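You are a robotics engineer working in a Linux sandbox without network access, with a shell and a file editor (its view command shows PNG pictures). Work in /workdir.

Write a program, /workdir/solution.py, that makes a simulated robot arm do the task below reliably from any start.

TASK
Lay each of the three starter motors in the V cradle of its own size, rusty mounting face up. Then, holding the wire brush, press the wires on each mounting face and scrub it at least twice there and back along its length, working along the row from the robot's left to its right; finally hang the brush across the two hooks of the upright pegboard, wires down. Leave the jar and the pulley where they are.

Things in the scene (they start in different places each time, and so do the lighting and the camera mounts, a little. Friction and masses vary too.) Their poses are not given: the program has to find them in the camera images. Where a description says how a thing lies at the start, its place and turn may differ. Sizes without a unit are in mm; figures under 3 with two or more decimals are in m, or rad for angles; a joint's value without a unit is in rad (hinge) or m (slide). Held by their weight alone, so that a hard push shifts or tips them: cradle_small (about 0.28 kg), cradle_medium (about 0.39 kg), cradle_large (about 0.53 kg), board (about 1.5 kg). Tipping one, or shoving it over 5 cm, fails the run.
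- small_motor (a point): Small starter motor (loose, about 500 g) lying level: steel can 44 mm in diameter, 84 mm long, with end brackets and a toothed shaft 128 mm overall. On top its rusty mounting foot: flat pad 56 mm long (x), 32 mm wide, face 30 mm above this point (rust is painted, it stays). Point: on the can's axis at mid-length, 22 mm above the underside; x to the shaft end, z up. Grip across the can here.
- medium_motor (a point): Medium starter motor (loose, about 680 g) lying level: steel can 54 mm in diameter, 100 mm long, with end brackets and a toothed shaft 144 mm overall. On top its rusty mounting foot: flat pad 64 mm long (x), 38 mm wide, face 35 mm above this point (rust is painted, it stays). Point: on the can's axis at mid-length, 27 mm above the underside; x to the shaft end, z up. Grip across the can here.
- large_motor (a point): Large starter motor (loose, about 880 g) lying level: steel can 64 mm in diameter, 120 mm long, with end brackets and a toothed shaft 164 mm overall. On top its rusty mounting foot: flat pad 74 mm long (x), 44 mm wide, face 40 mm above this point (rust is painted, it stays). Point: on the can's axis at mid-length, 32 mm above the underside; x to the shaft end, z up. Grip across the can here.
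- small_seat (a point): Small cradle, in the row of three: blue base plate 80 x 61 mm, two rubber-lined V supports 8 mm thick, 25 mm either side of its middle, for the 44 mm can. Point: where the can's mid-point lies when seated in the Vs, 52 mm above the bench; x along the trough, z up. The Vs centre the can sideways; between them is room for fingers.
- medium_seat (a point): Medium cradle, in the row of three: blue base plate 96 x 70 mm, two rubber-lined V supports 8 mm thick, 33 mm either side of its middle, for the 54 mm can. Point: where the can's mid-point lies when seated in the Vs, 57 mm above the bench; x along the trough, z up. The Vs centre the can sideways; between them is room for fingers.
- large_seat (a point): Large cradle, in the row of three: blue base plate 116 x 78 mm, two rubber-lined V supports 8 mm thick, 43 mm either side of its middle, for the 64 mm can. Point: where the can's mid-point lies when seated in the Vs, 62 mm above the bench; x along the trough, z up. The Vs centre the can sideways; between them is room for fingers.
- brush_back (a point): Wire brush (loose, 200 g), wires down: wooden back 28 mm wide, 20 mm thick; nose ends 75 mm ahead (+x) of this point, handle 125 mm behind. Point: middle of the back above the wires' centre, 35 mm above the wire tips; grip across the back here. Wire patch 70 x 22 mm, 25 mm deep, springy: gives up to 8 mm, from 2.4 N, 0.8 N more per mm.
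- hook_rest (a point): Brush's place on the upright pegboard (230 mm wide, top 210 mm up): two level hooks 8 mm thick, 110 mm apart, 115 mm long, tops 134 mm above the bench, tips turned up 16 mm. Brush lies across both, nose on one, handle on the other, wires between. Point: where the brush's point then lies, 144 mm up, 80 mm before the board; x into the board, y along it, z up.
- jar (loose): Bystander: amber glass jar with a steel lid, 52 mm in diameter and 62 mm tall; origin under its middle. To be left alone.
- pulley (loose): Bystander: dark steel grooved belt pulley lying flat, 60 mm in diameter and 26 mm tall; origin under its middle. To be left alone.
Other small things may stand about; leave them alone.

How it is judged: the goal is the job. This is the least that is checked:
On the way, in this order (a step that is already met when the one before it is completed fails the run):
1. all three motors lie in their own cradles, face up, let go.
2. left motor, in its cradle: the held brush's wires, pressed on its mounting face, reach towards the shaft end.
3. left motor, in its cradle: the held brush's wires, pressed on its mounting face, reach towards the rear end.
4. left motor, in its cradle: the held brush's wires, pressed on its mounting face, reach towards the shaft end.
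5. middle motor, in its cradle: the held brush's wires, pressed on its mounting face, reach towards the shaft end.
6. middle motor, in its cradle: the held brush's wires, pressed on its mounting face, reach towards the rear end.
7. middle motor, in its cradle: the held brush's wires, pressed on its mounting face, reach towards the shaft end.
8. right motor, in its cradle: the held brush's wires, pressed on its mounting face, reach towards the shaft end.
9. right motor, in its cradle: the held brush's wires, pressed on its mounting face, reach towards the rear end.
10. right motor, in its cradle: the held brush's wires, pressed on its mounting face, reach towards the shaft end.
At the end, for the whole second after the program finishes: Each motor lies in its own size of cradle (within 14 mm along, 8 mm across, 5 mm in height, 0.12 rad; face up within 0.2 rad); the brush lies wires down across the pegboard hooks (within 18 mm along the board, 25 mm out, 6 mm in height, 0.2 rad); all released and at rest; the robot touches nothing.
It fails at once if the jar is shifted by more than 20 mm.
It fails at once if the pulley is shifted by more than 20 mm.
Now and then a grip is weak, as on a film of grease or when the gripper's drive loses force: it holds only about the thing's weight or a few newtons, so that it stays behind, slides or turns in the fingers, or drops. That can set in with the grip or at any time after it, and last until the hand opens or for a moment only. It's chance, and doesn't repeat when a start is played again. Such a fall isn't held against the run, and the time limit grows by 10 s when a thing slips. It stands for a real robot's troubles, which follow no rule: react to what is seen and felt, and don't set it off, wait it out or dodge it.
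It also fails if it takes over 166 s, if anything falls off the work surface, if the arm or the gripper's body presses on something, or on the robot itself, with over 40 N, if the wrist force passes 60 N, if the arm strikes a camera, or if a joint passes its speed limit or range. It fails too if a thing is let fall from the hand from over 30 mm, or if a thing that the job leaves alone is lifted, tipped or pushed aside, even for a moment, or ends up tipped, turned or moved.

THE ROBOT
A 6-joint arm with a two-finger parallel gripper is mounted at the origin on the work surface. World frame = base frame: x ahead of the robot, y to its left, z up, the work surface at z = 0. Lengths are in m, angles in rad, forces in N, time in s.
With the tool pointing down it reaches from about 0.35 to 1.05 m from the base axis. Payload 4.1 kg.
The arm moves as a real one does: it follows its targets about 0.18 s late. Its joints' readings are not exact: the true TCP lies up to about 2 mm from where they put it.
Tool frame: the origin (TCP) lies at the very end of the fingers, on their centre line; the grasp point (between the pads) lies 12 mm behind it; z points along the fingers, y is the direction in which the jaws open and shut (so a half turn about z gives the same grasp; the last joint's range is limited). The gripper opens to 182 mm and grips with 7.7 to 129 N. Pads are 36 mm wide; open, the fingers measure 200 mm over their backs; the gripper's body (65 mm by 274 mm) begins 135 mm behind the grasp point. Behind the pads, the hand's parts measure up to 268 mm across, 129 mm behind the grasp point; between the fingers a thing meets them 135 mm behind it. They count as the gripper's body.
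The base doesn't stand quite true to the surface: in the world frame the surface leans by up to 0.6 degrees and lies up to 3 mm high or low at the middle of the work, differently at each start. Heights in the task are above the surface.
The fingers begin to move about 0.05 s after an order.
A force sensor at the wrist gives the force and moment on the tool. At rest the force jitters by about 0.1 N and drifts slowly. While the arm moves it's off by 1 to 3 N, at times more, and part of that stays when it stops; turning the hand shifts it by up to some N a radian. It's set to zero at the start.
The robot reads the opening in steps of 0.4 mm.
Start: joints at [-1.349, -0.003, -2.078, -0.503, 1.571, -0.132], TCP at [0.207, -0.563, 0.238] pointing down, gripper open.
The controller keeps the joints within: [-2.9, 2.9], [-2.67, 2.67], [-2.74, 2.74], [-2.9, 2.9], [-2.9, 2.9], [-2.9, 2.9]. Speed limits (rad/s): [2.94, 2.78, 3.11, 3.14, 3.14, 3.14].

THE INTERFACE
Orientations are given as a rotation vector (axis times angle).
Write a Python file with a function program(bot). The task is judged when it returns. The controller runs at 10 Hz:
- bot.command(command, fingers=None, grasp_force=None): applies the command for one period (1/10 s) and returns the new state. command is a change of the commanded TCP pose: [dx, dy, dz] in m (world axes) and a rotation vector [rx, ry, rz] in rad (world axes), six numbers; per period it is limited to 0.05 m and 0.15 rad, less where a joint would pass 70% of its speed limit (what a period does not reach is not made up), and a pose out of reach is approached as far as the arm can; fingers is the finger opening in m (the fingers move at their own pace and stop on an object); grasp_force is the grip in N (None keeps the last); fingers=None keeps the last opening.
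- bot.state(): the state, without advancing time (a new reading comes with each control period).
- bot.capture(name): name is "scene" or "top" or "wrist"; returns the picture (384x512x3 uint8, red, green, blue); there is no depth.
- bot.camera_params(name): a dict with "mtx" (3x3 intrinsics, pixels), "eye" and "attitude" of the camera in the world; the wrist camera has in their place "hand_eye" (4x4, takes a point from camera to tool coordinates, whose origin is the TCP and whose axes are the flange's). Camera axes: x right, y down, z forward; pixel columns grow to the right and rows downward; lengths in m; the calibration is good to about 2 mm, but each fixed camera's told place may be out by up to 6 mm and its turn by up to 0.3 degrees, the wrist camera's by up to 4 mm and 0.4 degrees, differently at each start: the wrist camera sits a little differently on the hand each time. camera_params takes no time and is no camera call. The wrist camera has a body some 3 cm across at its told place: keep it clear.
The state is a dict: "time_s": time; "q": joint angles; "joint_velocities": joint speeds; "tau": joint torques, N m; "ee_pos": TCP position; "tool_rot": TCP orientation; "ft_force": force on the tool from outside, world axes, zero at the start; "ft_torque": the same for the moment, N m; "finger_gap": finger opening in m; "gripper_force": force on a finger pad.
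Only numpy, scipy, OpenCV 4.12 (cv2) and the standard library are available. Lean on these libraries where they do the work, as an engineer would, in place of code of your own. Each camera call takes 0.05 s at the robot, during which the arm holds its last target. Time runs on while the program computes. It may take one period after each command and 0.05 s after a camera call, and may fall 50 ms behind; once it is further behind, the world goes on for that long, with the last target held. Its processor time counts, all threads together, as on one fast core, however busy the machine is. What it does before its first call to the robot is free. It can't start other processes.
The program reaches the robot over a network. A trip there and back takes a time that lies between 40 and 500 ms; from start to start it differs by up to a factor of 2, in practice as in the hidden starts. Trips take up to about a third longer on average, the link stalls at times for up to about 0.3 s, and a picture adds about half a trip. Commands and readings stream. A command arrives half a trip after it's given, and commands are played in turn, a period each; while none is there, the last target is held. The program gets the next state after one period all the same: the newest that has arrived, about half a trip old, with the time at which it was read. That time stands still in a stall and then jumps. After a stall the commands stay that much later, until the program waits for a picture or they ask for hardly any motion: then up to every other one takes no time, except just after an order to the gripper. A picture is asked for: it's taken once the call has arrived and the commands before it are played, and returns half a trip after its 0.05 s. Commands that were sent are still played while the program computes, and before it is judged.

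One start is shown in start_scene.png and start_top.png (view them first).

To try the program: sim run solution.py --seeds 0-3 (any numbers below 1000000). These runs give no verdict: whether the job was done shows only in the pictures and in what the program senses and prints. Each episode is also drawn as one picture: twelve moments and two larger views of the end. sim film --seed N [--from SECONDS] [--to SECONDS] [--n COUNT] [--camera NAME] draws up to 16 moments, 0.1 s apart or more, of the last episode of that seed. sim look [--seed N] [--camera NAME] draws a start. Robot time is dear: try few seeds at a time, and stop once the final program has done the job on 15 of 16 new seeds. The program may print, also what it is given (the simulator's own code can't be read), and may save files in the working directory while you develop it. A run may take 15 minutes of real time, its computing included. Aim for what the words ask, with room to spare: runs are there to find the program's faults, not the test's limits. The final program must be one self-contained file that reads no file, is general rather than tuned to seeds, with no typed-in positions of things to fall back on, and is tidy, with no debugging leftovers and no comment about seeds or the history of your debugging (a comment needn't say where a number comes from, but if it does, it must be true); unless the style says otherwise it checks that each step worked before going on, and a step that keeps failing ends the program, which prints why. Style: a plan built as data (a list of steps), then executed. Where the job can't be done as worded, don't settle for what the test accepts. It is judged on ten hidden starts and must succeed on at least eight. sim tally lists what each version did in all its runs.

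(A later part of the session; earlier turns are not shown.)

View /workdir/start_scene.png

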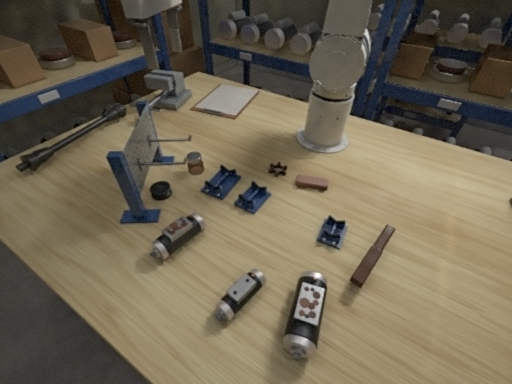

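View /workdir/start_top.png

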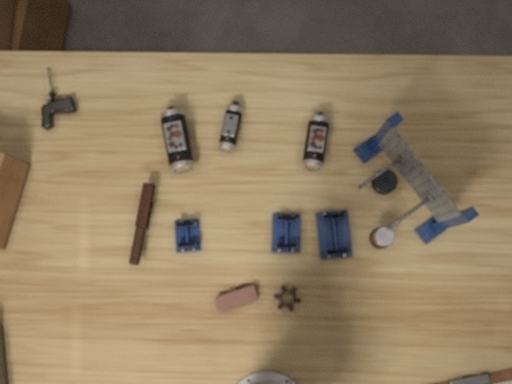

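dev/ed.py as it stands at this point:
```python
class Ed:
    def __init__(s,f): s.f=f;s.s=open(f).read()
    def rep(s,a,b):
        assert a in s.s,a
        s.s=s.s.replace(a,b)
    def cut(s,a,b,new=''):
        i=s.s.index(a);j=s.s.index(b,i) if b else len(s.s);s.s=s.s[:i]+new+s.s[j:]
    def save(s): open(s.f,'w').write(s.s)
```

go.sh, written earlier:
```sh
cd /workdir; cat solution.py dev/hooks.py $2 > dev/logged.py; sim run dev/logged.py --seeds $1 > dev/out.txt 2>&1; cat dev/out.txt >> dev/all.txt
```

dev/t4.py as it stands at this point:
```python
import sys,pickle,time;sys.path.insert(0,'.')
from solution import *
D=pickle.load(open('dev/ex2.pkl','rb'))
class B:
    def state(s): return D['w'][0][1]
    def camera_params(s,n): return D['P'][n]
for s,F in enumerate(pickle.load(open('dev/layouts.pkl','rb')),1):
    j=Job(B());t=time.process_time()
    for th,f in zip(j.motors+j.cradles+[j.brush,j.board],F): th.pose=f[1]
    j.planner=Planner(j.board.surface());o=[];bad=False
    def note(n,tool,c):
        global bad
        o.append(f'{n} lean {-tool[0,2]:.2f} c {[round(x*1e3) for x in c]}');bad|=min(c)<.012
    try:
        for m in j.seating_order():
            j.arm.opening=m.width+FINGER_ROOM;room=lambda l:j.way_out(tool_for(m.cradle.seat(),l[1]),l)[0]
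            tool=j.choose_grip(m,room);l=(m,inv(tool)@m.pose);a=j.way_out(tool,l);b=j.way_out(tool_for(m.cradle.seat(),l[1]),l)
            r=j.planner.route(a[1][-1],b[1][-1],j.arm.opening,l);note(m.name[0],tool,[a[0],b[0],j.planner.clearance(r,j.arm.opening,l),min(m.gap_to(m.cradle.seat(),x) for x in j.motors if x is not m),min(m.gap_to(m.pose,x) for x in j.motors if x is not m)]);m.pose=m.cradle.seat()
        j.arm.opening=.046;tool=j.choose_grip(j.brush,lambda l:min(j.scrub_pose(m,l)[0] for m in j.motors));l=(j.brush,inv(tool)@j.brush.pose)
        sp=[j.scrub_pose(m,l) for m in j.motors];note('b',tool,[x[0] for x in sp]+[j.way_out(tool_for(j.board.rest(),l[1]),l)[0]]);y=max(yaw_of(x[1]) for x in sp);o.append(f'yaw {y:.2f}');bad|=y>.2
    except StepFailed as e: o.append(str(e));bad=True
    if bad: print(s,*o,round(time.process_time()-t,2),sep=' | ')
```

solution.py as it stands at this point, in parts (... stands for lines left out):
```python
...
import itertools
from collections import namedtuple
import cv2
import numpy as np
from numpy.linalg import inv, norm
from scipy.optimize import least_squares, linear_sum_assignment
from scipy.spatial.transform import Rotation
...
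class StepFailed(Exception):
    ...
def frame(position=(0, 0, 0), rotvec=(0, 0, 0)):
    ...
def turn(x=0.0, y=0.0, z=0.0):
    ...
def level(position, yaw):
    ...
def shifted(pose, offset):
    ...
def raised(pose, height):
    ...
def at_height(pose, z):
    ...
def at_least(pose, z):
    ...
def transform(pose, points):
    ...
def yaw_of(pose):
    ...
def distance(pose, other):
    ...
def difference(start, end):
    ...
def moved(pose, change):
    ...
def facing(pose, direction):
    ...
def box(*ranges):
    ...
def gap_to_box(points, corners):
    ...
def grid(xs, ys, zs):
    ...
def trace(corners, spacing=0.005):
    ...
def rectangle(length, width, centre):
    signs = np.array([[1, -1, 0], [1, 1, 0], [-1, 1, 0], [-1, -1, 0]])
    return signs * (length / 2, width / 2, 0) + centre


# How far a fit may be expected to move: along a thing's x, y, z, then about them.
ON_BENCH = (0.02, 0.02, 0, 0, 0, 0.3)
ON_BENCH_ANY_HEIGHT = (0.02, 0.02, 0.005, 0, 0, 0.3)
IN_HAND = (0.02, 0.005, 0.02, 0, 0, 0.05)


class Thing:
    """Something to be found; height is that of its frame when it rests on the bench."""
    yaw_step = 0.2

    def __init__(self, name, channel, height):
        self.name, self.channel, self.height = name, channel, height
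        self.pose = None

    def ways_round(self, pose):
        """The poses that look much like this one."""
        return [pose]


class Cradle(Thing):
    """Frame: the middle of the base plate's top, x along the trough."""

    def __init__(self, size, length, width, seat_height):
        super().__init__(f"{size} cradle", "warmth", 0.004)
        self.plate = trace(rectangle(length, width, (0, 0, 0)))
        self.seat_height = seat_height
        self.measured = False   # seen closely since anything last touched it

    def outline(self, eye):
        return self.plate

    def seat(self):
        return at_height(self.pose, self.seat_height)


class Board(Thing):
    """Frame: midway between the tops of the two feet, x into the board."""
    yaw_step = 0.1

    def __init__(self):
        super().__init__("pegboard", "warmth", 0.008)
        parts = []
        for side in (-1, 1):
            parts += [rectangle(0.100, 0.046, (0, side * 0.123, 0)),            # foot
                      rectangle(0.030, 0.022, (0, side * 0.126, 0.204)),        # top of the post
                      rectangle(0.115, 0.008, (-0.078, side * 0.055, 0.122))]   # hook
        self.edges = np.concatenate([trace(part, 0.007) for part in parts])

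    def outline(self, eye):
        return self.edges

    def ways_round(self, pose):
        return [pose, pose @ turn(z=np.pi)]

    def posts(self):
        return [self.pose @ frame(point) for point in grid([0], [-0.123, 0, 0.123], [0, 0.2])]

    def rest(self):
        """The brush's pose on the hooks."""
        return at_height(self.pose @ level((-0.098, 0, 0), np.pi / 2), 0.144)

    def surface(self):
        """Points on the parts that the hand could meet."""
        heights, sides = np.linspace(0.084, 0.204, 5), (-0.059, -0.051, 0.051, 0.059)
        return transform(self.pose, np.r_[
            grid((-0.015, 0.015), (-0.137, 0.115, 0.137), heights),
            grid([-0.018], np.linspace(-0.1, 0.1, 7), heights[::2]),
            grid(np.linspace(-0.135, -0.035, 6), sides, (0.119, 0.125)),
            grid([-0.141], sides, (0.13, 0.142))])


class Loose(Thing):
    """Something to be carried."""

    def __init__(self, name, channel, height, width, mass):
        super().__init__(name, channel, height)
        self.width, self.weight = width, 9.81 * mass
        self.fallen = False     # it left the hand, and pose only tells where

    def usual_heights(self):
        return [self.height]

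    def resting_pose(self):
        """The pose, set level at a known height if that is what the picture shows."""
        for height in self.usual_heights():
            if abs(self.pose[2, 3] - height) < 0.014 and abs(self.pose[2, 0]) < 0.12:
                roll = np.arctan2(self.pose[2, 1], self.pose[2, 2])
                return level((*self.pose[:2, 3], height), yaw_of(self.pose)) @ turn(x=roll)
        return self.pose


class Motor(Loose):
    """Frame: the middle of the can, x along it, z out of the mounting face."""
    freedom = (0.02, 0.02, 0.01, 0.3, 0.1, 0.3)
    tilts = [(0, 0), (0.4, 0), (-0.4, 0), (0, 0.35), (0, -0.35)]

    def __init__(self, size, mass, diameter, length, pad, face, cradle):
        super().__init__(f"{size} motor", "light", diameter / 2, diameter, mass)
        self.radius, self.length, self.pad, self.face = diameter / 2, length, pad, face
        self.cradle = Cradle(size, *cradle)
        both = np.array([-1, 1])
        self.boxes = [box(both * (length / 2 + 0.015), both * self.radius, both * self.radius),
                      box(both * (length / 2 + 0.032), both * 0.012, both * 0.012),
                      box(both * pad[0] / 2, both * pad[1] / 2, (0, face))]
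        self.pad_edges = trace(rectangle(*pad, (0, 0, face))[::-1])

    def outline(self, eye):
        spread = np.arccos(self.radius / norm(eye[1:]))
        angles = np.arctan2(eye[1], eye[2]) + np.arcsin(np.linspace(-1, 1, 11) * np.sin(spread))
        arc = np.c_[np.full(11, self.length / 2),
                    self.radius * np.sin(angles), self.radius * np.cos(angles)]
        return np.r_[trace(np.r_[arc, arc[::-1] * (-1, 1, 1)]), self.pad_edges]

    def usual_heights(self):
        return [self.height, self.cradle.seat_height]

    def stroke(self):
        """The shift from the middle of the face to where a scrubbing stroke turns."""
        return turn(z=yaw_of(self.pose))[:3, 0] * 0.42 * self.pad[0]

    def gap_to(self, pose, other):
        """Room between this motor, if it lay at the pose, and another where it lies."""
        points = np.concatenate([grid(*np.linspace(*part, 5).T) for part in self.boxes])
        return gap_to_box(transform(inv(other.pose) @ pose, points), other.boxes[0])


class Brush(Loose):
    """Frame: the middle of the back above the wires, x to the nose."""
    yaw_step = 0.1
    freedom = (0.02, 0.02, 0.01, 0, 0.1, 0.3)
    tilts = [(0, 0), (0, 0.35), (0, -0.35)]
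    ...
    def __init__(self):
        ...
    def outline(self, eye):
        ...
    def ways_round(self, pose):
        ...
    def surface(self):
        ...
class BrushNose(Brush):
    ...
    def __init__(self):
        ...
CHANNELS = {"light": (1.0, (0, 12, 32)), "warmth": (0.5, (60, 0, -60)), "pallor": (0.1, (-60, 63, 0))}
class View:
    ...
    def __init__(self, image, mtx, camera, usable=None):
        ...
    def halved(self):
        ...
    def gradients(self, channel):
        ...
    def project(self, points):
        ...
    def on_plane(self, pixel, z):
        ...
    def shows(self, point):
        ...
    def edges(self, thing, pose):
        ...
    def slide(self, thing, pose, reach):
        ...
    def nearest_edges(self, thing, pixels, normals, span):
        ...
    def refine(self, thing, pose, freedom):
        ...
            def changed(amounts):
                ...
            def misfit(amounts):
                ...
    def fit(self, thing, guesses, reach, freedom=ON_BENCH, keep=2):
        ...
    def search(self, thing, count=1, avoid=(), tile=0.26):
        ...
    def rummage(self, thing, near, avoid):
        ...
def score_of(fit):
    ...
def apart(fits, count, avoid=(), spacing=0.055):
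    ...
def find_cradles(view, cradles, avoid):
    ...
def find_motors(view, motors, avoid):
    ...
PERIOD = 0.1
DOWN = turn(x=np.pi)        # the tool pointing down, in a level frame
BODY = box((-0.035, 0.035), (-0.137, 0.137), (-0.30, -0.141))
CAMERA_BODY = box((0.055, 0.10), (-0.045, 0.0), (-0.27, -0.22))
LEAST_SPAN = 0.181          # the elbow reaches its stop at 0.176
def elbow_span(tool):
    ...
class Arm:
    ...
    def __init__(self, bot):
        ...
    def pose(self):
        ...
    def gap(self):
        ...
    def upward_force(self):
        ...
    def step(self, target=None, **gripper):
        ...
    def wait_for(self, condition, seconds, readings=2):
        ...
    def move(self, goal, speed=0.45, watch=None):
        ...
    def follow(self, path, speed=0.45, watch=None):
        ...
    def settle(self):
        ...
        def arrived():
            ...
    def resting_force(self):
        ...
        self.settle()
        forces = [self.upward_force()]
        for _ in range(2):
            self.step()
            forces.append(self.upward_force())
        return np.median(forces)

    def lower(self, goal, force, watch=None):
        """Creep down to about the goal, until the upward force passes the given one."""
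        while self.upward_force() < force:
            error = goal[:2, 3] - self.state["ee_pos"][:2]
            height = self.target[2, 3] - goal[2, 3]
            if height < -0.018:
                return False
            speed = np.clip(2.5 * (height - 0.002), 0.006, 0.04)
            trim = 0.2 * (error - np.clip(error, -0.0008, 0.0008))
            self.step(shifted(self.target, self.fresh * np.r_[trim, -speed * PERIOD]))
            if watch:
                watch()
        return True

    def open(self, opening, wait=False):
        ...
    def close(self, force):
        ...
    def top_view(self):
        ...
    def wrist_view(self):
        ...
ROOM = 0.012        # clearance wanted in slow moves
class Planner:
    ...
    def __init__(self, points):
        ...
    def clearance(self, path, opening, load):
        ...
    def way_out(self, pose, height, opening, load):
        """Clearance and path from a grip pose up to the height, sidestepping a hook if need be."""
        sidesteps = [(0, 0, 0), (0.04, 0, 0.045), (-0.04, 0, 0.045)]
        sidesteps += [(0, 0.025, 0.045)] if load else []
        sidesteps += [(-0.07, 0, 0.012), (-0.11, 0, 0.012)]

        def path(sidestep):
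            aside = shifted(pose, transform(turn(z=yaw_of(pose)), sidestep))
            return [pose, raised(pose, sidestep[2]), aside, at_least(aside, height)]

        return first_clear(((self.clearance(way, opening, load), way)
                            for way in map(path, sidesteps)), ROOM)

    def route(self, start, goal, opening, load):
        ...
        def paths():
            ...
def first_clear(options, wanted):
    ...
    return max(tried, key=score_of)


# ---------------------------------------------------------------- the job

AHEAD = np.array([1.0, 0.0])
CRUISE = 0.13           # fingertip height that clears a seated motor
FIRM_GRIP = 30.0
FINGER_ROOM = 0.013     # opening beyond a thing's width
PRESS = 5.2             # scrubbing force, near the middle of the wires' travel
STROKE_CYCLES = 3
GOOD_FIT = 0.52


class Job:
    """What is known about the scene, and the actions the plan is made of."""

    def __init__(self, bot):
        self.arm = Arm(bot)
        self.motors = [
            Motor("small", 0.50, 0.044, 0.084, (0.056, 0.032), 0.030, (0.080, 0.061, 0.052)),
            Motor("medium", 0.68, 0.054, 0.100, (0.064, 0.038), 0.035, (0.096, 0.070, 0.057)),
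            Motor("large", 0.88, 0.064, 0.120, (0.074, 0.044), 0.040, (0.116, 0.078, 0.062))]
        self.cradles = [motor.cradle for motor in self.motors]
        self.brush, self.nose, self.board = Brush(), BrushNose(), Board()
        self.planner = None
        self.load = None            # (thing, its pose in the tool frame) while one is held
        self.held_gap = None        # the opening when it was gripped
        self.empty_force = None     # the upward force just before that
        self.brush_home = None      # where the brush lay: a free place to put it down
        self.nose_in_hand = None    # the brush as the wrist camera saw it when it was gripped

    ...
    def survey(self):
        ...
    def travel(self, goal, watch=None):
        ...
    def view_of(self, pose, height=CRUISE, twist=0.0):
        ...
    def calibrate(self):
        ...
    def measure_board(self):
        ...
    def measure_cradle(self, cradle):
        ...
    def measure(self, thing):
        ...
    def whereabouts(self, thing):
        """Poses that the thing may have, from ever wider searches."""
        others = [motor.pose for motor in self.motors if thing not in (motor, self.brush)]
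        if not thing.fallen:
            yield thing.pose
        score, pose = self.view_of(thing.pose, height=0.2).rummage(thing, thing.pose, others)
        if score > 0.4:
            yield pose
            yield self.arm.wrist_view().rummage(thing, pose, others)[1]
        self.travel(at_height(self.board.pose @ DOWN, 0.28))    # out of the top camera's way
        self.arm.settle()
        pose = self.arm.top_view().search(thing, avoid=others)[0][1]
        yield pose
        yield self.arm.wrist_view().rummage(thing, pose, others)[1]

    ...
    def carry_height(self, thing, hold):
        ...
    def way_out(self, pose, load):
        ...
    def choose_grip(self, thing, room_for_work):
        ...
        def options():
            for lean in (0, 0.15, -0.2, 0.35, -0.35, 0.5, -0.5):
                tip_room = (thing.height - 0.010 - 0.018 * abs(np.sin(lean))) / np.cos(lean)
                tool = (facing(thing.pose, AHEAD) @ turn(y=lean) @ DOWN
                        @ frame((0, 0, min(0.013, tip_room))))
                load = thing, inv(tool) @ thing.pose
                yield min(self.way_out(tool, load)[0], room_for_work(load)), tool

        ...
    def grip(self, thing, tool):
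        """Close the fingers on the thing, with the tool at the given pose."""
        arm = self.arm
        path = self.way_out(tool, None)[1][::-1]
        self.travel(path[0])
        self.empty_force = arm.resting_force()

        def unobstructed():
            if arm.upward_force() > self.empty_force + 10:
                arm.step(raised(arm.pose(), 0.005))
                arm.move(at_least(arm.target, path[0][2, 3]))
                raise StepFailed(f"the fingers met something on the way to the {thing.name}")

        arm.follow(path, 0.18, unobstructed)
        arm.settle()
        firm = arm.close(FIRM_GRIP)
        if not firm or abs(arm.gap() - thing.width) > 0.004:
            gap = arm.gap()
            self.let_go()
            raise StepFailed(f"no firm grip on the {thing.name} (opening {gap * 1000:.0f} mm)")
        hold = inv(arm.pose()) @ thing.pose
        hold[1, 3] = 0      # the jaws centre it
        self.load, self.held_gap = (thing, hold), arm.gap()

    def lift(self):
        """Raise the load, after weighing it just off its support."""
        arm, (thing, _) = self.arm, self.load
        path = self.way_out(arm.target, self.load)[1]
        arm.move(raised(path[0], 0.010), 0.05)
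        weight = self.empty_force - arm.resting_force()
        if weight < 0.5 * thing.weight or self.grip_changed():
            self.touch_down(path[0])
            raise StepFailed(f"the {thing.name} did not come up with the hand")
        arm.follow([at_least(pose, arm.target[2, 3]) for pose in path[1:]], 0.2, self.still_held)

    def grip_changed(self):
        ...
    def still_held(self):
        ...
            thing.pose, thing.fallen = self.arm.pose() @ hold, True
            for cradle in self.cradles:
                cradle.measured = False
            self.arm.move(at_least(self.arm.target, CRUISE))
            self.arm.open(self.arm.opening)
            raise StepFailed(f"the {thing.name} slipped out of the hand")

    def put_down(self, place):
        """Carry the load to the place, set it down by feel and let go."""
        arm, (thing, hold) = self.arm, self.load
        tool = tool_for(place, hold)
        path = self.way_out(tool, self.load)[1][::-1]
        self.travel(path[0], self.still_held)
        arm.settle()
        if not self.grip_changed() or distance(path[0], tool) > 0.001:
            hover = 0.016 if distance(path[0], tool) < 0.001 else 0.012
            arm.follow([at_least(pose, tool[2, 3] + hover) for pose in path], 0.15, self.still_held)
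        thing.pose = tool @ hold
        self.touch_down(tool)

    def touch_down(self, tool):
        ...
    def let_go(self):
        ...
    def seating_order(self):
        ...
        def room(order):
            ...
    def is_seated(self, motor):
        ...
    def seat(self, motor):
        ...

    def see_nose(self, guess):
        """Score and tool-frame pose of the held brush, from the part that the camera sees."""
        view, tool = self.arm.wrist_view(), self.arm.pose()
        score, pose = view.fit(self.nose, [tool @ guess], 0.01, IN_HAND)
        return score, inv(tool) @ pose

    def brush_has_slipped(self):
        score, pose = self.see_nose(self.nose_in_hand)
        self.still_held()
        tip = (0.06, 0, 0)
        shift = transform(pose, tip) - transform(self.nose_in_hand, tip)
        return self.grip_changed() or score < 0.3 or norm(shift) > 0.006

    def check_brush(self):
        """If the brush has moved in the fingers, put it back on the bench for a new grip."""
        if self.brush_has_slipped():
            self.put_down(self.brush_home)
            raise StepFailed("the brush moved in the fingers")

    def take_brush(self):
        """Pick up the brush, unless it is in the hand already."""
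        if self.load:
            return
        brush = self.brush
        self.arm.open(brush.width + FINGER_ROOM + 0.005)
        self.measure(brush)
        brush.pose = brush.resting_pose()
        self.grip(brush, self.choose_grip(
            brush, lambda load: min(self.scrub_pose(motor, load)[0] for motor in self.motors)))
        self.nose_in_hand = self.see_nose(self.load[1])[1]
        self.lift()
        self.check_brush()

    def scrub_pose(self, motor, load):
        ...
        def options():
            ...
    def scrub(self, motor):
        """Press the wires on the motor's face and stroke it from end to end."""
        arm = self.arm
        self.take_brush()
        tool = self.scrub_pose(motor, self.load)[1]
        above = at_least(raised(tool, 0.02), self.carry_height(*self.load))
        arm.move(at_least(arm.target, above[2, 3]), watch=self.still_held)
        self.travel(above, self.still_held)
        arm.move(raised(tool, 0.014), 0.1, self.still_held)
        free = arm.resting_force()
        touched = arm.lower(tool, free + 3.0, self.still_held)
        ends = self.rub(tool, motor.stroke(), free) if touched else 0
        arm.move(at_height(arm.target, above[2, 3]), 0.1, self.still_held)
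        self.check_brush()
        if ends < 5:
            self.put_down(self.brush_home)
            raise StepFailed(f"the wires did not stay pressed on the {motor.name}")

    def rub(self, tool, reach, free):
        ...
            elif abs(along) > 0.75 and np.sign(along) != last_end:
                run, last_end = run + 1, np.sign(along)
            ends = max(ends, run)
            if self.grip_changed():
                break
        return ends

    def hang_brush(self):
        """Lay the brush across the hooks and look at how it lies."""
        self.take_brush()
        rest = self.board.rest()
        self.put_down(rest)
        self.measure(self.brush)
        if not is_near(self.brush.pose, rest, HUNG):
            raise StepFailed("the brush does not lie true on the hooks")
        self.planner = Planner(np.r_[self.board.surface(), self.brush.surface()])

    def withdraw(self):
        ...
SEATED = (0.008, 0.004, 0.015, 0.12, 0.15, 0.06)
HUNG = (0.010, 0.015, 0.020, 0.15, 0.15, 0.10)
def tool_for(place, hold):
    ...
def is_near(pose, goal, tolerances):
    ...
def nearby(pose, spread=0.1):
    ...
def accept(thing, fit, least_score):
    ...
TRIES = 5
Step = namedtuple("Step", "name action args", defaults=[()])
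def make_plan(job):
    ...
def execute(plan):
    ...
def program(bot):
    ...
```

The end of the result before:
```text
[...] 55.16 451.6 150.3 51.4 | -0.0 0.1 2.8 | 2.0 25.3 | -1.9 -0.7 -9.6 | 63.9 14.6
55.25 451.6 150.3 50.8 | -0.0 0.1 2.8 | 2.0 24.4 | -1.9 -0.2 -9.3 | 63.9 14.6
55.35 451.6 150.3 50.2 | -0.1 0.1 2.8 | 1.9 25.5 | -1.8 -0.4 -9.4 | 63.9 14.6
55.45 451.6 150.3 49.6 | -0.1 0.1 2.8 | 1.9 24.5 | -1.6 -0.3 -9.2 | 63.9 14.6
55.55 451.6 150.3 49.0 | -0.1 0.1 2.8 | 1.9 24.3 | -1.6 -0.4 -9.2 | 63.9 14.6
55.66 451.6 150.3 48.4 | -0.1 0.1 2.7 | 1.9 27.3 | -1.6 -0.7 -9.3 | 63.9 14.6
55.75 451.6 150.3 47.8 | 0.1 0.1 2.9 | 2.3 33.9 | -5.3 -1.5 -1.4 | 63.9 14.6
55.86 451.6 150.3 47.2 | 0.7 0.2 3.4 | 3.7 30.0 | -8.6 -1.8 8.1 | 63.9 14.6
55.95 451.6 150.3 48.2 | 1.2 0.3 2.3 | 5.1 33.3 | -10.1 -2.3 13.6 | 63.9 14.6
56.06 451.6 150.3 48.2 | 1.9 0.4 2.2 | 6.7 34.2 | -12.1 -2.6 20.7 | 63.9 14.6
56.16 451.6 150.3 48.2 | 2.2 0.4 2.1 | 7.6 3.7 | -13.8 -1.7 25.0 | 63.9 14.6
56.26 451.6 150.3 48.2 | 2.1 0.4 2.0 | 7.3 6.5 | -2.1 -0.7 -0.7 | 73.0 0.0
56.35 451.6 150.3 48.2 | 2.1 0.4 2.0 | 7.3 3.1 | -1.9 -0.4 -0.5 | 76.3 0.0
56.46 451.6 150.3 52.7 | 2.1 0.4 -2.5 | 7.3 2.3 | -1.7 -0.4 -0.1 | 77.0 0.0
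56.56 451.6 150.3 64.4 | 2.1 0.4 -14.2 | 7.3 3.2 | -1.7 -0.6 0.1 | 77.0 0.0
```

```bash
cd /workdir/dev; python3 - <<'E'
from ed import Ed
e=Ed('../solution.py')
e.cut('    def lower(','    def open(','''    def lower(self, goal, force, watch):
        """Creep down to about the goal; True once the upward force passes the given one."""
        while True:
            height = self.target[2, 3] - goal[2, 3]
            speed = np.clip(2.5 * (height - 0.002), 0.006, 0.04)
            if self.upward_force() > force + (3.0 if speed > 0.012 else 0.0):   # motion adds noise
                return True
            if height < -0.018:
                return False
            error = goal[:2, 3] - self.state["ee_pos"][:2]
            trim = 0.2 * (error - np.clip(error, -0.0008, 0.0008))
            self.step(shifted(self.target, self.fresh * np.r_[trim, -speed * PERIOD]))
            watch()

''')
e.cut('        sidesteps = [(0, 0, 0)','    def route','''        sidesteps = [(0, 0, 0), (0.04, 0, 0.033), (-0.04, 0, 0.033)]
        if load:
            sidesteps += [(0, 0.03, 0.033), (-0.03, 0.03, 0.033)]
        if pose[2, 3] > 0.03:       # at a cradle, where the side towards the robot is free
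            sidesteps += [(-0.07, 0, 0), (-0.11, 0, 0)]
        free = raised(pose, 0.012)
        at_grip = self.clearance([pose, free], opening, None)

        def options():
            for sidestep in sidesteps:
                aside = shifted(free, transform(turn(z=yaw_of(pose)), sidestep))
                path = [free, aside, at_least(aside, height)] if any(sidestep) else \\
                    [free, at_least(free, height)]
                clearance = min(at_grip, self.clearance(path, opening, load))
                yield clearance, [pose, *path] if any(sidestep) else [pose, path[-1]]

        return first_clear(options(), min(ROOM, at_grip))

''')
e.rep('''                path = [free, aside, at_least(aside, height)] if any(sidestep) else \\
                    [free, at_least(free, height)]
''','''                path = [free, aside, at_least(aside, height)]
''')
e.cut('            for lean in (0, 0.15','                load = thing, inv(tool)','''            for shift, (lean, tilt) in itertools.product(thing.grip_shifts, SLANTS):
                dip = 0.018 * abs(np.sin(lean)) + thing.width / 2 * abs(np.sin(tilt))
                depth = np.clip((thing.height - 0.010 - dip) / np.cos(lean), 0.005, 0.013)
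                tool = (facing(thing.pose, AHEAD) @ frame((shift, 0, 0), (tilt, 0, 0))
                        @ turn(y=lean) @ DOWN @ frame((0, 0, depth)))
''')
e.rep("for shift, (lean, tilt) in itertools.product(thing.grip_shifts, SLANTS):","for lean, (shift, tilt) in itertools.product(LEANS, thing.grips):")
e.rep("FIRM_GRIP = 30.0\n","LEANS = (0, 0.15, -0.2, 0.35, -0.35, 0.5, -0.5)     # of the hand, about the jaws' axis\nFIRM_GRIP = 30.0\n")
e.rep("    tilts = [(0, 0), (0.4, 0)","    grips = [(0, 0), (0, -0.17)]\n    tilts = [(0, 0), (0.4, 0)")
e.rep("    tilts = [(0, 0), (0, 0.35)","    grips = [(0, 0), (-0.025, 0)]\n    tilts = [(0, 0), (0, 0.35)")
e.rep('''    """Something to be carried."""
''','''    """Something to be carried.

    grips lists where the hand may take it (shift along x, tilt about x), and
    tilts how it may lie after a fall (turns about x and y).
    """
''')
e.rep("weight < 0.5 * thing.weight","weight < thing.weight - 3.5")
e.rep('''        arm.settle()
        borne = arm.lower(tool, self.empty_force + 1.0, self.still_held)
''','''        hanging = min(arm.resting_force(), self.empty_force + 1.0)
        borne = arm.lower(tool, hanging + max(3.0, 0.8 * thing.weight), self.still_held)
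''')
e.cut('    def brush_has_slipped','    def take_brush','''    def check_brush(self):
        """If the brush has moved in the fingers, put it back on the bench for a new grip."""
        first_look = self.nose_in_hand is None
        expected = self.load[1] if first_look else self.nose_in_hand
        score, pose = self.see_nose(expected)
        self.still_held()
        along, _, up = np.abs(transform(inv(expected) @ pose, (0.06, 0, 0)) - (0.06, 0, 0))
        if self.grip_changed() or score < 0.4 or along > 0.005 or up > (0.011 if first_look else 0.007):
            self.put_down(self.brush_home, slipped=True)
            raise StepFailed("the brush moved in the fingers")
        if first_look:
            self.nose_in_hand = pose

''')
e.rep("self.nose_in_hand = self.see_nose(self.load[1])[1]","self.nose_in_hand = None")
e.rep("as the wrist camera saw it when it was gripped","as the wrist camera first saw it in the hand")
e.rep("def put_down(self, place):","def put_down(self, place, slipped=False):")
e.cut("        if not self.grip_changed() or","        thing.pose = tool @ hold",'''        if distance(path[0], tool) > 0.001:
            hover = 0.012       # in from the side, under a hook
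        else:
            hover = 0.045 if slipped or self.grip_changed() else 0.016
        arm.follow([at_least(pose, tool[2, 3] + hover) for pose in path], 0.15, self.still_held)
''')
e.rep('''            self.put_down(self.brush_home)
            raise StepFailed(f"the wires''','''            raise StepFailed(f"the wires''')
e.rep("PRESS = 5.2             # scrubbing force, near the middle of the wires' travel","PRESS = 0.0035          # how much further the wires are pressed once they are felt to touch")
e.cut('    def rub(','    def hang_brush','''    def rub(self, tool, stroke, free):
        """Stroke to and fro; return how many ends were reached in turn with the wires pressed.

        Joint friction makes the tool ride low one way and high the other, so each
        direction has its own height, corrected by the measured one.
        """
        arm = self.arm
        wanted = arm.state["ee_pos"][2] - PRESS
        heights = {1: wanted + 0.0013, -1: wanted - 0.0005}
        turns = [0, *[1, -1] * 3, 0]
        shares = np.concatenate([
            start + (end - start) * (1 - np.cos(np.linspace(0, np.pi, 4 + 4 * abs(end - start))[1:])) / 2
            for start, end in zip(turns, turns[1:])])
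        ends, run, last_end, along = 0, 0, 0, 0.0
        for share, advance in zip(shares, np.diff(shares, prepend=0)):
            arm.step(at_height(shifted(tool, share * stroke), heights[np.sign(advance)]))
            self.still_held()
            if self.grip_changed():
                break
            position = arm.state["ee_pos"]
            before, along = along, (position - tool[:3, 3]) @ stroke / (stroke @ stroke)
            if abs(along - before) > 0.05:
                heights[np.sign(along - before)] += 0.07 * (wanted - position[2])
            if arm.upward_force() - free < 2.0:
                run, last_end = 0, 0
            elif abs(along) > 0.75 and np.sign(along) != last_end:
                run, last_end = run + 1, np.sign(along)
            ends = max(ends, run)
        return ends

''')
e.rep("STROKE_CYCLES = 3\n","")
e.save()
e=Ed('hooks.py');e.rep('-50:','-64:');e.save()
e=Ed('t4.py');e.rep("bad|=min(c)<.012","bad|=min(c)<.0115");e.save()
E
cd ..; OMP_NUM_THREADS=1 python3 dev/t4.py; bash dev/go.sh 0-1; grep -v 'near\|: done' dev/out.txt
```

```text
23 | s lean -0.00 c [73, 228, 79, 48, 29] | m lean 0.00 c [283, 117, 155, 28, 43] | l lean -0.33 c [135, 9, 18, 155, 24] | b lean 0.15 c [241, 141, 9, 13] | yaw -0.03 | 0.46
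57 | s lean 0.00 c [265, 147, 176, 16, 108] | m lean 0.00 c [115, 24, 32, 73, 19] | l lean 0.34 c [23, 35, 40, 73, 75] | there is no room to handle the brush | 0.48
78 | s lean -0.00 c [139, 110, 132, 137, 123] | m lean -0.00 c [318, 61, 61, 134, 219] | l lean 0.47 c [2, 250, 47, 112, 136] | b lean 0.00 c [129, 63, 267, 13] | yaw 0.10 | 0.08
seed 0: ran (119.49 s, 2.82 s of it while the program computed)
  peaks (forces smoothed over 0.04 s; joint_speed as a share of its limit): {'wrist_N': 20.01, 'joint_speed': 0.46}
  printed:
    7.2   .fit Cradle large cradle 0.88 [448.6 152.3   4. ] rpy [  0.   0. -13.]
    9.9   .fit Cradle large cradle 0.84 [449.1 147.8   4. ] rpy [  0.    0.  -13.4]
    9.9   .cal [ 3.3 -0.8  0. ]
    12.4   .fit Board pegboard 0.49 [ 693.7 -360.1    8. ] rpy [  0.    0.  -81.9]
    14.3   .fit Cradle small cradle 0.86 [ 491.1 -157.2    4. ] rpy [  0.    0.  -11.8]
    16.4   .fit Motor small motor 0.83 [678.2 182.   23.4] rpy [ 0.7  0.1 16.8]
    26.3   .lower True [ 0.1 -0.8 -1.5] [-3.2  0.4  0.3]
    29.0   .fit Motor small motor 0.76 [ 491.5 -157.6   51.5] rpy [ -4.    0.3 -12.1]
    30.7   .fit Cradle medium cradle 0.83 [421.8  29.4   4. ] rpy [   0.     0.  -309.8]
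    32.5   .fit Motor medium motor 0.81 [ 642.8 -112.8   26.5] rpy [  1.7  -0.1 -25. ]
    41.9   .lower True [ 0.2 -0.4  1. ] [-5.5 -0.3  0.2]
    44.4   .fit Motor medium motor 0.68 [422.8  29.2  57.2] rpy [-2.3 -0.1  4.5]
    46.2   .fit Motor large motor 0.8 [676.4  89.9  33.7] rpy [1.  0.1 4.7]
    56.0   .lower True [0.1 0.2 0.2] [-5.7 -1.8 -1.2]
    58.4   .fit Motor large motor 0.82 [452.3 149.9  65.4] rpy [  1.2   0.3 -13.2]
    60.1   .fit Brush brush 0.91 [486.2 378.9  35. ] rpy [-0.  -0.6 20.1]
    66.0   .nose 0.97 [ 58.4   0.5 -12.3]
    69.9   .lower True [ 0.3 -0.3 -1.7] [-2.  -0.4  1.3]
    76.8   .rub 6 [4.3 5.4 6.9] [-30.8  31.5]
    78.1   .nose 0.93 [ 58.1   0.8 -12.5]
    82.1   .lower True [ 0.4  0.9 -2.3] [-2.6 -1.   1.5]
    89.0   .rub 6 [3.8 5.4 7.8] [-26.9  27.4]
    90.3   .nose 0.95 [ 58.3   1.  -11.1]
    94.8   .lower True [ 0.4 -0.6 -2.8] [-2.4  0.1  1.4]
    101.7   .rub 6 [4.3 5.4 6.5] [-22.6  23. ]
    103.2   .nose 0.93 [ 58.5   0.8 -12.7]
    109.2   .lower True [ 0.9 -0.6 -4.3] [-3.9 -1.1  6.6]
    111.5   .fit Brush brush 0.82 [ 628.7 -290.4  138.8] rpy [ 0.   0.9 75.1]
    113.4   .fit Motor small motor 0.78 [ 491.1 -157.5   51.1] rpy [ -4.    0.2 -12.2]
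    115.0   .fit Motor medium motor 0.73 [422.4  28.9  57.5] rpy [-3.7  0.2  4.6]
    116.7   .fit Motor large motor 0.81 [452.5 150.4  65.2] rpy [  1.2   0.4 -12.8]
    118.0 The job is done.
    118.0 LOG dev/logs/14684.pkl
seed 1: ran (113.66 s, 1.98 s of it while the program computed)
  peaks (forces smoothed over 0.04 s; joint_speed as a share of its limit): {'wrist_N': 16.25, 'joint_speed': 0.46}
  printed:
    6.9   .fit Cradle large cradle 0.69 [454.  200.4   4. ] rpy [   0.    0. -314.]
    9.4   .fit Cradle large cradle 0.77 [451.3 196.6   4. ] rpy [   0.    0. -314.]
    9.4   .cal [ 2.8  2.  -0. ]
    11.8   .fit Board pegboard 0.52 [ 581.8 -390.9    8.9] rpy [  0.    0.  -72.3]
    13.8   .fit Cradle small cradle 0.75 [478.5  16.8   4. ] rpy [   0.     0.  -304.5]
    15.5   .fit Motor small motor 0.87 [607.4  98.6  18.1] rpy [ -0.4  -0.4 -19.2]
    24.6   .lower True [ 0.5 -0.1  1.1] [-3.1  2.2  5.4]
    26.9   .fit Motor small motor 0.71 [479.5  16.8  48.3] rpy [-2.3 -0.1  9.6]
    28.3   .fit Cradle medium cradle 0.68 [ 429.1 -152.1    4. ] rpy [  0.   0. 311.]
    30.7   .fit Motor medium motor 0.83 [605.9 268.2  23.6] rpy [ 0.8 -0.1 11.5]
    40.1   .lower True [-0.1 -1.   2.4] [-2.4  3.3  0.1]
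    42.7   .fit Motor medium motor 0.72 [ 429.4 -150.2   57.8] rpy [-0.6  1.1 -3.7]
    44.5   .fit Motor large motor 0.82 [685.8 -94.2  28.2] rpy [ 0.   0.3 22. ]
    54.0   .lower True [0.2 0.  1.6] [-3.2  2.6  0.5]
    56.2   .fit Motor large motor 0.81 [454.7 198.1  60.4] rpy [2.6 0.9 0.4]
    57.6   .fit Brush brush 0.87 [478.2 367.4  32.8] rpy [ 0.   1.5 39.3]
    63.0   .nose 0.97 [58.5 -0.3 -7.2]
    66.5   .lower True [ 0.4 -0.6  0. ] [-0.1  1.   1.4]
    73.4   .rub 6 [3.7 5.3 6.6] [-30.5  31.4]
    74.5   .nose 0.87 [58.2  0.1 -6.7]
    78.2   .lower True [ 0.4 -1.3  0. ] [0.1 1.4 1.3]
    85.0   .rub 6 [4.5 5.5 6.5] [-22.6  22.9]
    86.4   .nose 0.95 [58.4  0.1 -5.3]
    89.8   .lower True [ 0.4 -0.4  1.2] [-0.1  1.7  1.4]
    96.7   .rub 6 [4.2 5.3 7.3] [-26.9  27.2]
    97.8   .nose 0.97 [58.2  0.3 -4.1]
    103.8   .lower True [ 0.4 -0.5 -0.2] [-0.5  2.1  1.3]
    106.0   .fit Brush brush 0.8 [ 509.4 -327.6  139.9] rpy [-0.   2.  84.6]
    107.9   .fit Motor medium motor 0.71 [ 429.9 -149.6   57.7] rpy [-0.1 -0.7 -3.2]
    109.5   .fit Motor small motor 0.73 [480.   16.7  48.2] rpy [-2.2 -0.1  9.6]
    111.1   .fit Motor large motor 0.76 [455.2 198.4  61.6] rpy [2.1 0.5 0.1]
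    112.3 The job is done.
    112.3 LOG dev/logs/41379.pkl
seed 0 drawn, picture: /workdir/pics/film_7_0.png
seed 1 drawn, picture: /workdir/pics/film_7_1.png
2 run
```

View /workdir/pics/film_7_0.png

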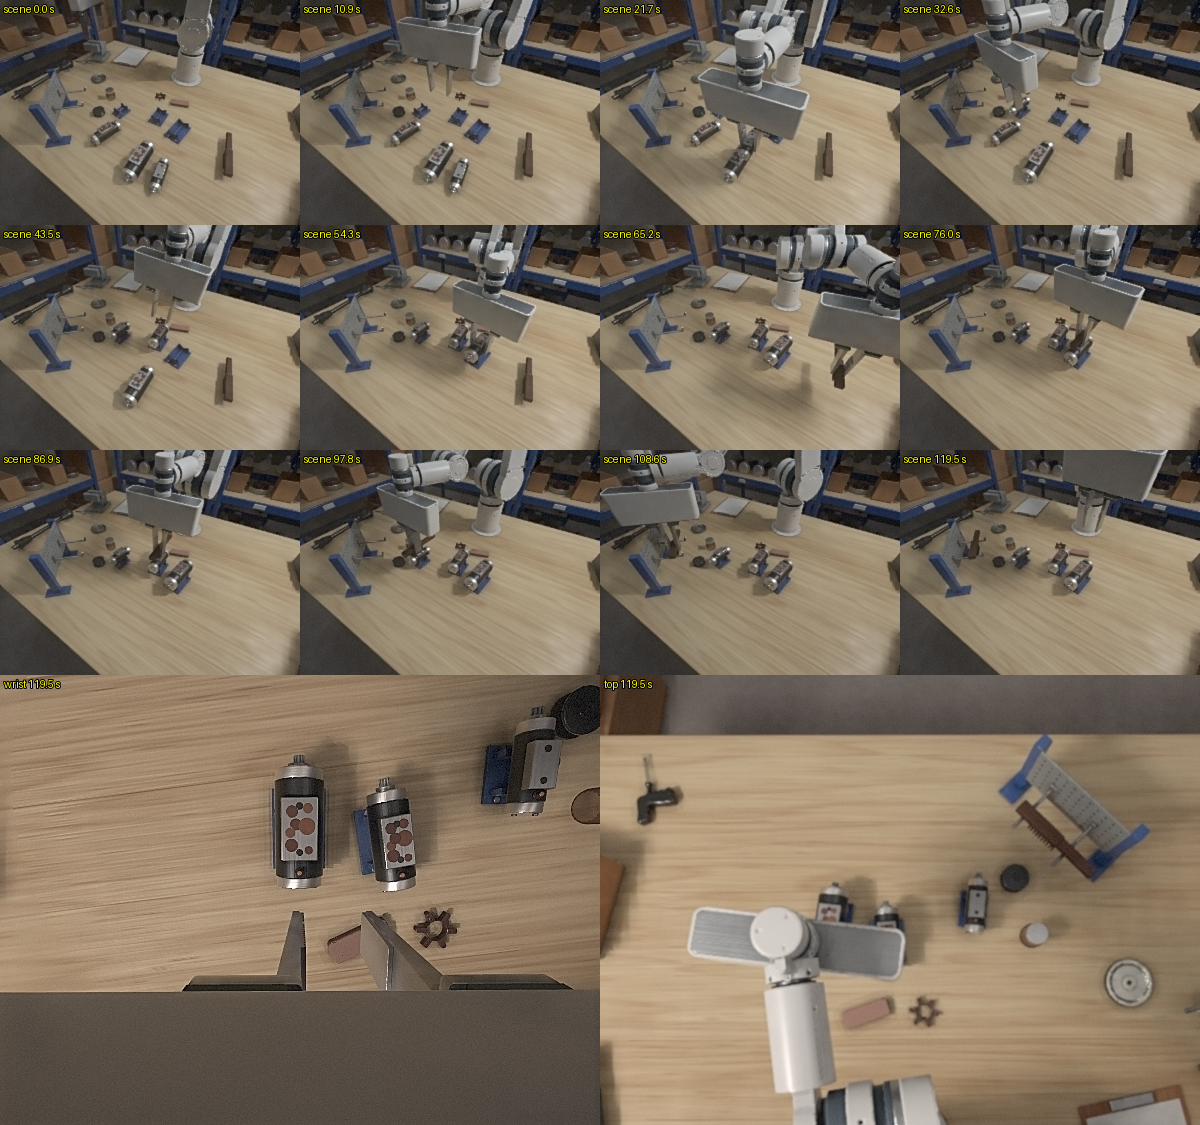

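```bash
cd /workdir; bash dev/go.sh 23,46,55,31; grep -v 'near True\|: done\|Cradle' dev/out.txt
```

```text
seed 23: ran (130.67 s, 1.99 s of it while the program computed)
  peaks (forces smoothed over 0.04 s; joint_speed as a share of its limit): {'wrist_N': 25.81, 'joint_speed': 0.45}
  printed:
    9.2   .cal [ 2.9 -2.3 -0. ]
    11.6   .fit Board pegboard 0.39 [ 588.5 -363.7   12.3] rpy [  0.    0.  -78.3]
    14.3   .fit Motor small motor 0.86 [639.4 -30.   25.5] rpy [-0.8 -0.3  0.4]
    24.1   .lower True [-0.1  0.5 -1.4] [-2.6  0.4 -0.1]
    26.5   .fit Motor small motor 0.72 [479.5 154.1  53.4] rpy [  2.8  -0.2 -10.6]
    29.9   .fit Motor medium motor 0.85 [679.8 184.9  29.4] rpy [ -1.8  -0.1 -25.5]
    35.1 seat the medium motor: try 1 failed: the medium motor slipped out of the hand
    36.5   .fit Motor medium motor 0.86 [678.2 182.8  29. ] rpy [ -1.8  -0.2 -26.1]
    36.5   .fit Motor medium motor 0.41 [669.5 192.2 119.8] rpy [  5.    8.1 -26.7]
    36.5   .fit Motor medium motor 0.37 [666.2 157.7 124.6] rpy [ -1.4  36.4 132.8]
    36.5   .fit Motor medium motor 0.38 [666.1 157.1 124.6] rpy [ -1.7  39.4 132.6]
    38.1   .fit Motor medium motor 0.82 [678.7 182.7  29.2] rpy [ -1.3   0.2 -26.1]
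    51.2   .lower True [ 0.4 -0.  -0.3] [-6.4  2.6  3.4]
    53.9   .fit Motor medium motor 0.8 [442.3  29.8  62.1] rpy [ 5.   0.  -9.4]
    57.5   .fit Motor large motor 0.78 [627.4  65.4  35.4] rpy [-1.  -0.2 20.5]
    57.6   .hold [629.9  65.8  19.3] rpy [313.1 -20.   20.7]
    67.9   .lower True [ 1.3 -1.1  1.6] [-5.3  3.8  1.6]
    71.1   .fit Motor large motor 0.8 [ 505.8 -194.5   67.9] rpy [-4.3  0.1 -4.8]
    74.1   .fit Brush brush 0.89 [464.1 325.4  32.6] rpy [ 0.  -8.8 20.8]
    79.7   .nose 0.98 [ 58.1  -1.  -11.8]
    83.4   .lower True [ 0.4 -0.4  0.9] [-1.9  0.9  1.1]
    90.3   .rub 6 [4.  5.4 6.9] [-22.5  23.2]
    91.8   .nose 0.98 [ 58.   -1.  -11.7]
    95.3   .lower True [ 0.5 -0.7  0.9] [-1.8  1.2  1.1]
    102.2   .rub 6 [4.3 5.4 6.9] [-26.8  27.2]
    103.5   .nose 0.96 [ 57.8  -0.9 -10.7]
    106.8   .lower True [ 0.3 -0.4  2.6] [-1.6  1.4  0.8]
    113.7   .rub 6 [3.9 5.5 6.4] [-29.9  30.3]
    114.8   .nose 0.95 [57.8 -0.7 -8. ]
    119.6   .lower True [ 0.2 -0.6  2.9] [-3.2  1.4  2.2]
    122.0   .fit Brush brush 0.75 [ 519.2 -297.1  148.2] rpy [ 0.  -1.4 78.4]
    124.6   .fit Motor large motor 0.79 [ 505.5 -193.9   67.3] rpy [-4.  -0.2 -5.1]
    126.4   .fit Motor medium motor 0.79 [442.   30.   62.1] rpy [ 5.3  0.2 -9.3]
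    128.0   .fit Motor small motor 0.74 [480.1 154.2  53.2] rpy [  2.3  -0.3 -10.3]
    129.2 The job is done.
    129.2 LOG dev/logs/20510.pkl
seed 46: ran (114.47 s, 2.97 s of it while the program computed)
  peaks (forces smoothed over 0.04 s; joint_speed as a share of its limit): {'wrist_N': 19.43, 'joint_speed': 0.51}
  printed:
    10.3   .cal [-2.3  0.3  0. ]
    12.8   .fit Board pegboard 0.5 [ 579.5 -317.4   11. ] rpy [  0.    0.  -78.6]
    14.5   .fit Motor small motor 0.91 [594.   18.8  19.5] rpy [ -0.7  -1.7 -22.6]
    24.0   .lower True [ 0.3  0.3 -1.4] [-4.  -0.   7.3]
    26.4   .fit Motor small motor 0.74 [405.7 160.2  48.5] rpy [-2.5 -1.4  1.5]
    29.7   .fit Motor medium motor 0.91 [651.2 -98.5  25.7] rpy [ -0.6  -1.8 -13.6]
    29.8   .hold [648.7 -98.9  22.7] rpy [294.1  49.2 -23.2]
    39.1   .lower True [ 0.2 -0.5 -0.4] [-2.6  0.7  5.2]
    41.7   .fit Motor medium motor 0.8 [453.2 -15.2  57.4] rpy [ 1.3 -2.8  5.6]
    44.8   .fit Motor large motor 0.88 [618.9 221.2  29.5] rpy [-0.  -1.4  6.1]
    55.2   .lower True [ 0.3 -0.1  2.8] [-1.4  1.2 -1.3]
    57.8   .fit Motor large motor 0.82 [ 491.7 -122.7   62.6] rpy [-4.2 -0.8 -0.7]
    60.4   .fit Brush brush 0.92 [466.1 317.7  25.6] rpy [ 0.  -7.4 29.6]
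    65.8   .nose 0.96 [56.8  0.3 -5.3]
    69.4   .lower True [ 0.4 -0.2  0.6] [-0.5 -0.3  1.5]
    76.3   .rub 6 [4.6 5.7 6.8] [-23.7  24.2]
    77.7   .nose 0.94 [56.6  0.7 -3.1]
    80.9   .lower True [ 0.4 -0.7  2.4] [-0.5 -0.3  1.3]
    87.8   .rub 6 [3.9 5.4 6.9] [-26.9  27.3]
    89.0   .nose 0.97 [56.4  0.9 -1.8]
    91.7   .lower True [-0.3 -0.4  3.1] [-0.5  0.1  1.4]
    98.6   .rub 6 [4.7 5.7 6.8] [-30.5  31.1]
    99.9   .nose 0.9 [56.4  0.8 -2.7]
    104.4   .lower True [ 0.2 -0.6  3.3] [-0.7  0.   1.9]
    106.6   .fit Brush brush 0.83 [ 510.8 -250.5  140.4] rpy [-0.   0.9 78.4]
    108.9   .fit Motor large motor 0.84 [ 491.4 -121.9   61.2] rpy [-3.8 -0.9 -0.1]
    110.2   .fit Motor medium motor 0.75 [452.7 -15.2  57.6] rpy [ 0.4 -2.4  5.1]
    111.9   .fit Motor small motor 0.72 [406.  159.9  49.7] rpy [-4.9 -1.5  2.1]
    113.1 The job is done.
    113.1 LOG dev/logs/39595.pkl
seed 55: ran (112.65 s, 2.32 s of it while the program computed)
  peaks (forces smoothed over 0.04 s; joint_speed as a share of its limit): {'wrist_N': 16.3, 'joint_speed': 0.45}
  printed:
    8.9   .cal [-0.7 -0.4 -0. ]
    11.8   .fit Board pegboard 0.45 [ 616.4 -329.1    8.6] rpy [  0.    0.  -89.3]
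    15.1   .fit Motor small motor 0.88 [ 621.5 -139.    20.3] rpy [-0.5  1.6  3.4]
    25.6   .lower True [ 0.7 -0.3  1.1] [-2.9  2.1  5.4]
    28.0   .fit Motor small motor 0.75 [ 437.2 -143.2   52.6] rpy [-4.   0.9 -8.9]
    30.0   .fit Motor medium motor 0.85 [644.8 183.4  25.9] rpy [ 0.1  0.1 -4.9]
    38.8   .lower True [ 0.6 -0.3  1.1] [-3.5  1.7  2.9]
    41.0   .fit Motor medium motor 0.77 [503.  135.5  59.1] rpy [ 2.7  0.3 10.2]
    44.1   .fit Motor large motor 0.79 [677.   79.7  31.6] rpy [  0.1  -0.1 -10.8]
    53.3   .lower True [ 0.4 -0.5  1.8] [-3.4  2.   0.8]
    55.6   .fit Motor large motor 0.82 [451.1 -10.1  64.4] rpy [-4.4  0.3  1.2]
    58.0   .fit Brush brush 0.92 [483.2 341.1  29.9] rpy [  0.   -1.2 -31.3]
    63.9   .nose 0.97 [57.8 -0.6 -9.9]
    67.3   .lower True [ 0.6 -0.7  0.7] [-0.6  0.7  1.4]
    74.2   .rub 6 [4.1 5.5 7. ] [-26.   26.3]
    75.4   .nose 0.96 [57.6 -0.3 -7.9]
    78.5   .lower True [ 0.3 -1.   1.7] [-0.3  0.7  1.6]
    85.4   .rub 6 [4.2 5.2 7.5] [-30.7  31.4]
    86.5   .nose 0.95 [57.6 -0.4 -8.4]
    89.8   .lower True [ 0.5 -0.5  1.9] [-1.   0.5  1.4]
    96.7   .rub 6 [4.1 5.4 6.4] [-23.6  24.1]
    98.0   .nose 0.96 [57.8 -0.5 -8.8]
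    103.5   .lower True [ 0.6 -0.7  1.2] [-1.9  1.2  5.3]
    105.6   .fit Brush brush 0.78 [ 555.8 -254.6  141.7] rpy [-0.   2.9 67.4]
    107.4   .fit Motor small motor 0.77 [ 437.1 -143.    52.3] rpy [-3.3  0.6 -8.6]
    108.7   .fit Motor large motor 0.82 [451.  -10.1  64.4] rpy [-4.4  0.4  1.1]
    110.1   .fit Motor medium motor 0.76 [504.2 135.7  60.5] rpy [3.2 0.4 9.7]
    111.3 The job is done.
    111.3 LOG dev/logs/42244.pkl
seed 31: ran (118.33 s, 3.02 s of it while the program computed)
  peaks (forces smoothed over 0.04 s; joint_speed as a share of its limit): {'wrist_N': 18.89, 'joint_speed': 0.48}
  printed:
    10.5   .cal [-1.2 -5.2  0. ]
    13.4   .fit Board pegboard 0.4 [ 616.5 -380.9   10.1] rpy [  0.    0.  -80.1]
    17.5   .fit Motor small motor 0.86 [581.7 218.8  22.5] rpy [ -0.4  -0.8 -12.4]
    26.7   .lower True [ 0.4 -0.2  4.1] [-2.6  0.6  0.2]
    29.1   .fit Motor small motor 0.75 [ 468.3 -112.2   50. ] rpy [ 0.5 -0.8 -4. ]
    32.4   .fit Motor medium motor 0.9 [624.9 -73.1  27.4] rpy [-0.9 -1.7 18. ]
    41.9   .lower True [ 0.4 -0.1 -1.2] [-4.1  0.4  1.1]
    44.5   .fit Motor medium motor 0.75 [488.1   6.9  56.7] rpy [ 0.9 -1.4 -8.6]
    46.3   .fit Motor large motor 0.8 [688.2  98.8  33.6] rpy [-0.8 -1.1  6.4]
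    55.5   .lower True [0.  0.5 3.6] [-4.3 -2.1  1.5]
    57.9   .fit Motor large motor 0.82 [440.1 163.1  63.5] rpy [ 0.4 -1.2  9.9]
    59.9   .fit Brush brush 0.89 [522.6 336.3  33.5] rpy [  0.   -2.3 -52.2]
    65.4   .nose 0.97 [ 58.3  -1.4 -12.7]
    69.2   .lower True [ 0.6 -0.8 -1.5] [-1.5 -0.2  1.4]
    76.1   .rub 6 [4.6 5.5 6.9] [-30.6  31. ]
    77.3   .nose 0.94 [58.4 -0.9 -9.7]
    81.2   .lower True [ 0.5 -0.6 -2.1] [-1.2  0.7  1.5]
    88.1   .rub 6 [4.3 5.4 6.5] [-26.1  26.6]
    89.4   .nose 0.93 [ 58.3  -1.  -10.7]
    93.5   .lower True [ 0.4 -0.7 -2.7] [-1.4 -0.5  1.5]
    100.4   .rub 6 [4.2 5.6 6.5] [-22.4  22.8]
    101.9   .nose 0.95 [ 58.3  -1.6 -13.4]
    108.3   .lower True [ 0.7 -0.9 -2.5] [-2.8  0.6  7.4]
    110.5   .fit Brush brush 0.89 [ 550.1 -312.1  138.3] rpy [ 0.  -2.5 76.2]
    112.4   .fit Motor small motor 0.75 [ 468.8 -111.6   49.4] rpy [-0.4 -1.2 -3.4]
    113.8   .fit Motor medium motor 0.78 [487.8   7.9  56.9] rpy [ 3.2 -1.2 -8.4]
    115.6   .fit Motor large motor 0.85 [439.8 163.2  63.4] rpy [ 0.2 -0.9  9.7]
    116.9 The job is done.
    116.9 LOG dev/logs/29425.pkl
seed 23 drawn, picture: /workdir/pics/film_11_23.png
seed 31 drawn, picture: /workdir/pics/film_11_31.png
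seed 46 drawn, picture: /workdir/pics/film_11_46.png
seed 55 drawn, picture: /workdir/pics/film_11_55.png
4 run
```

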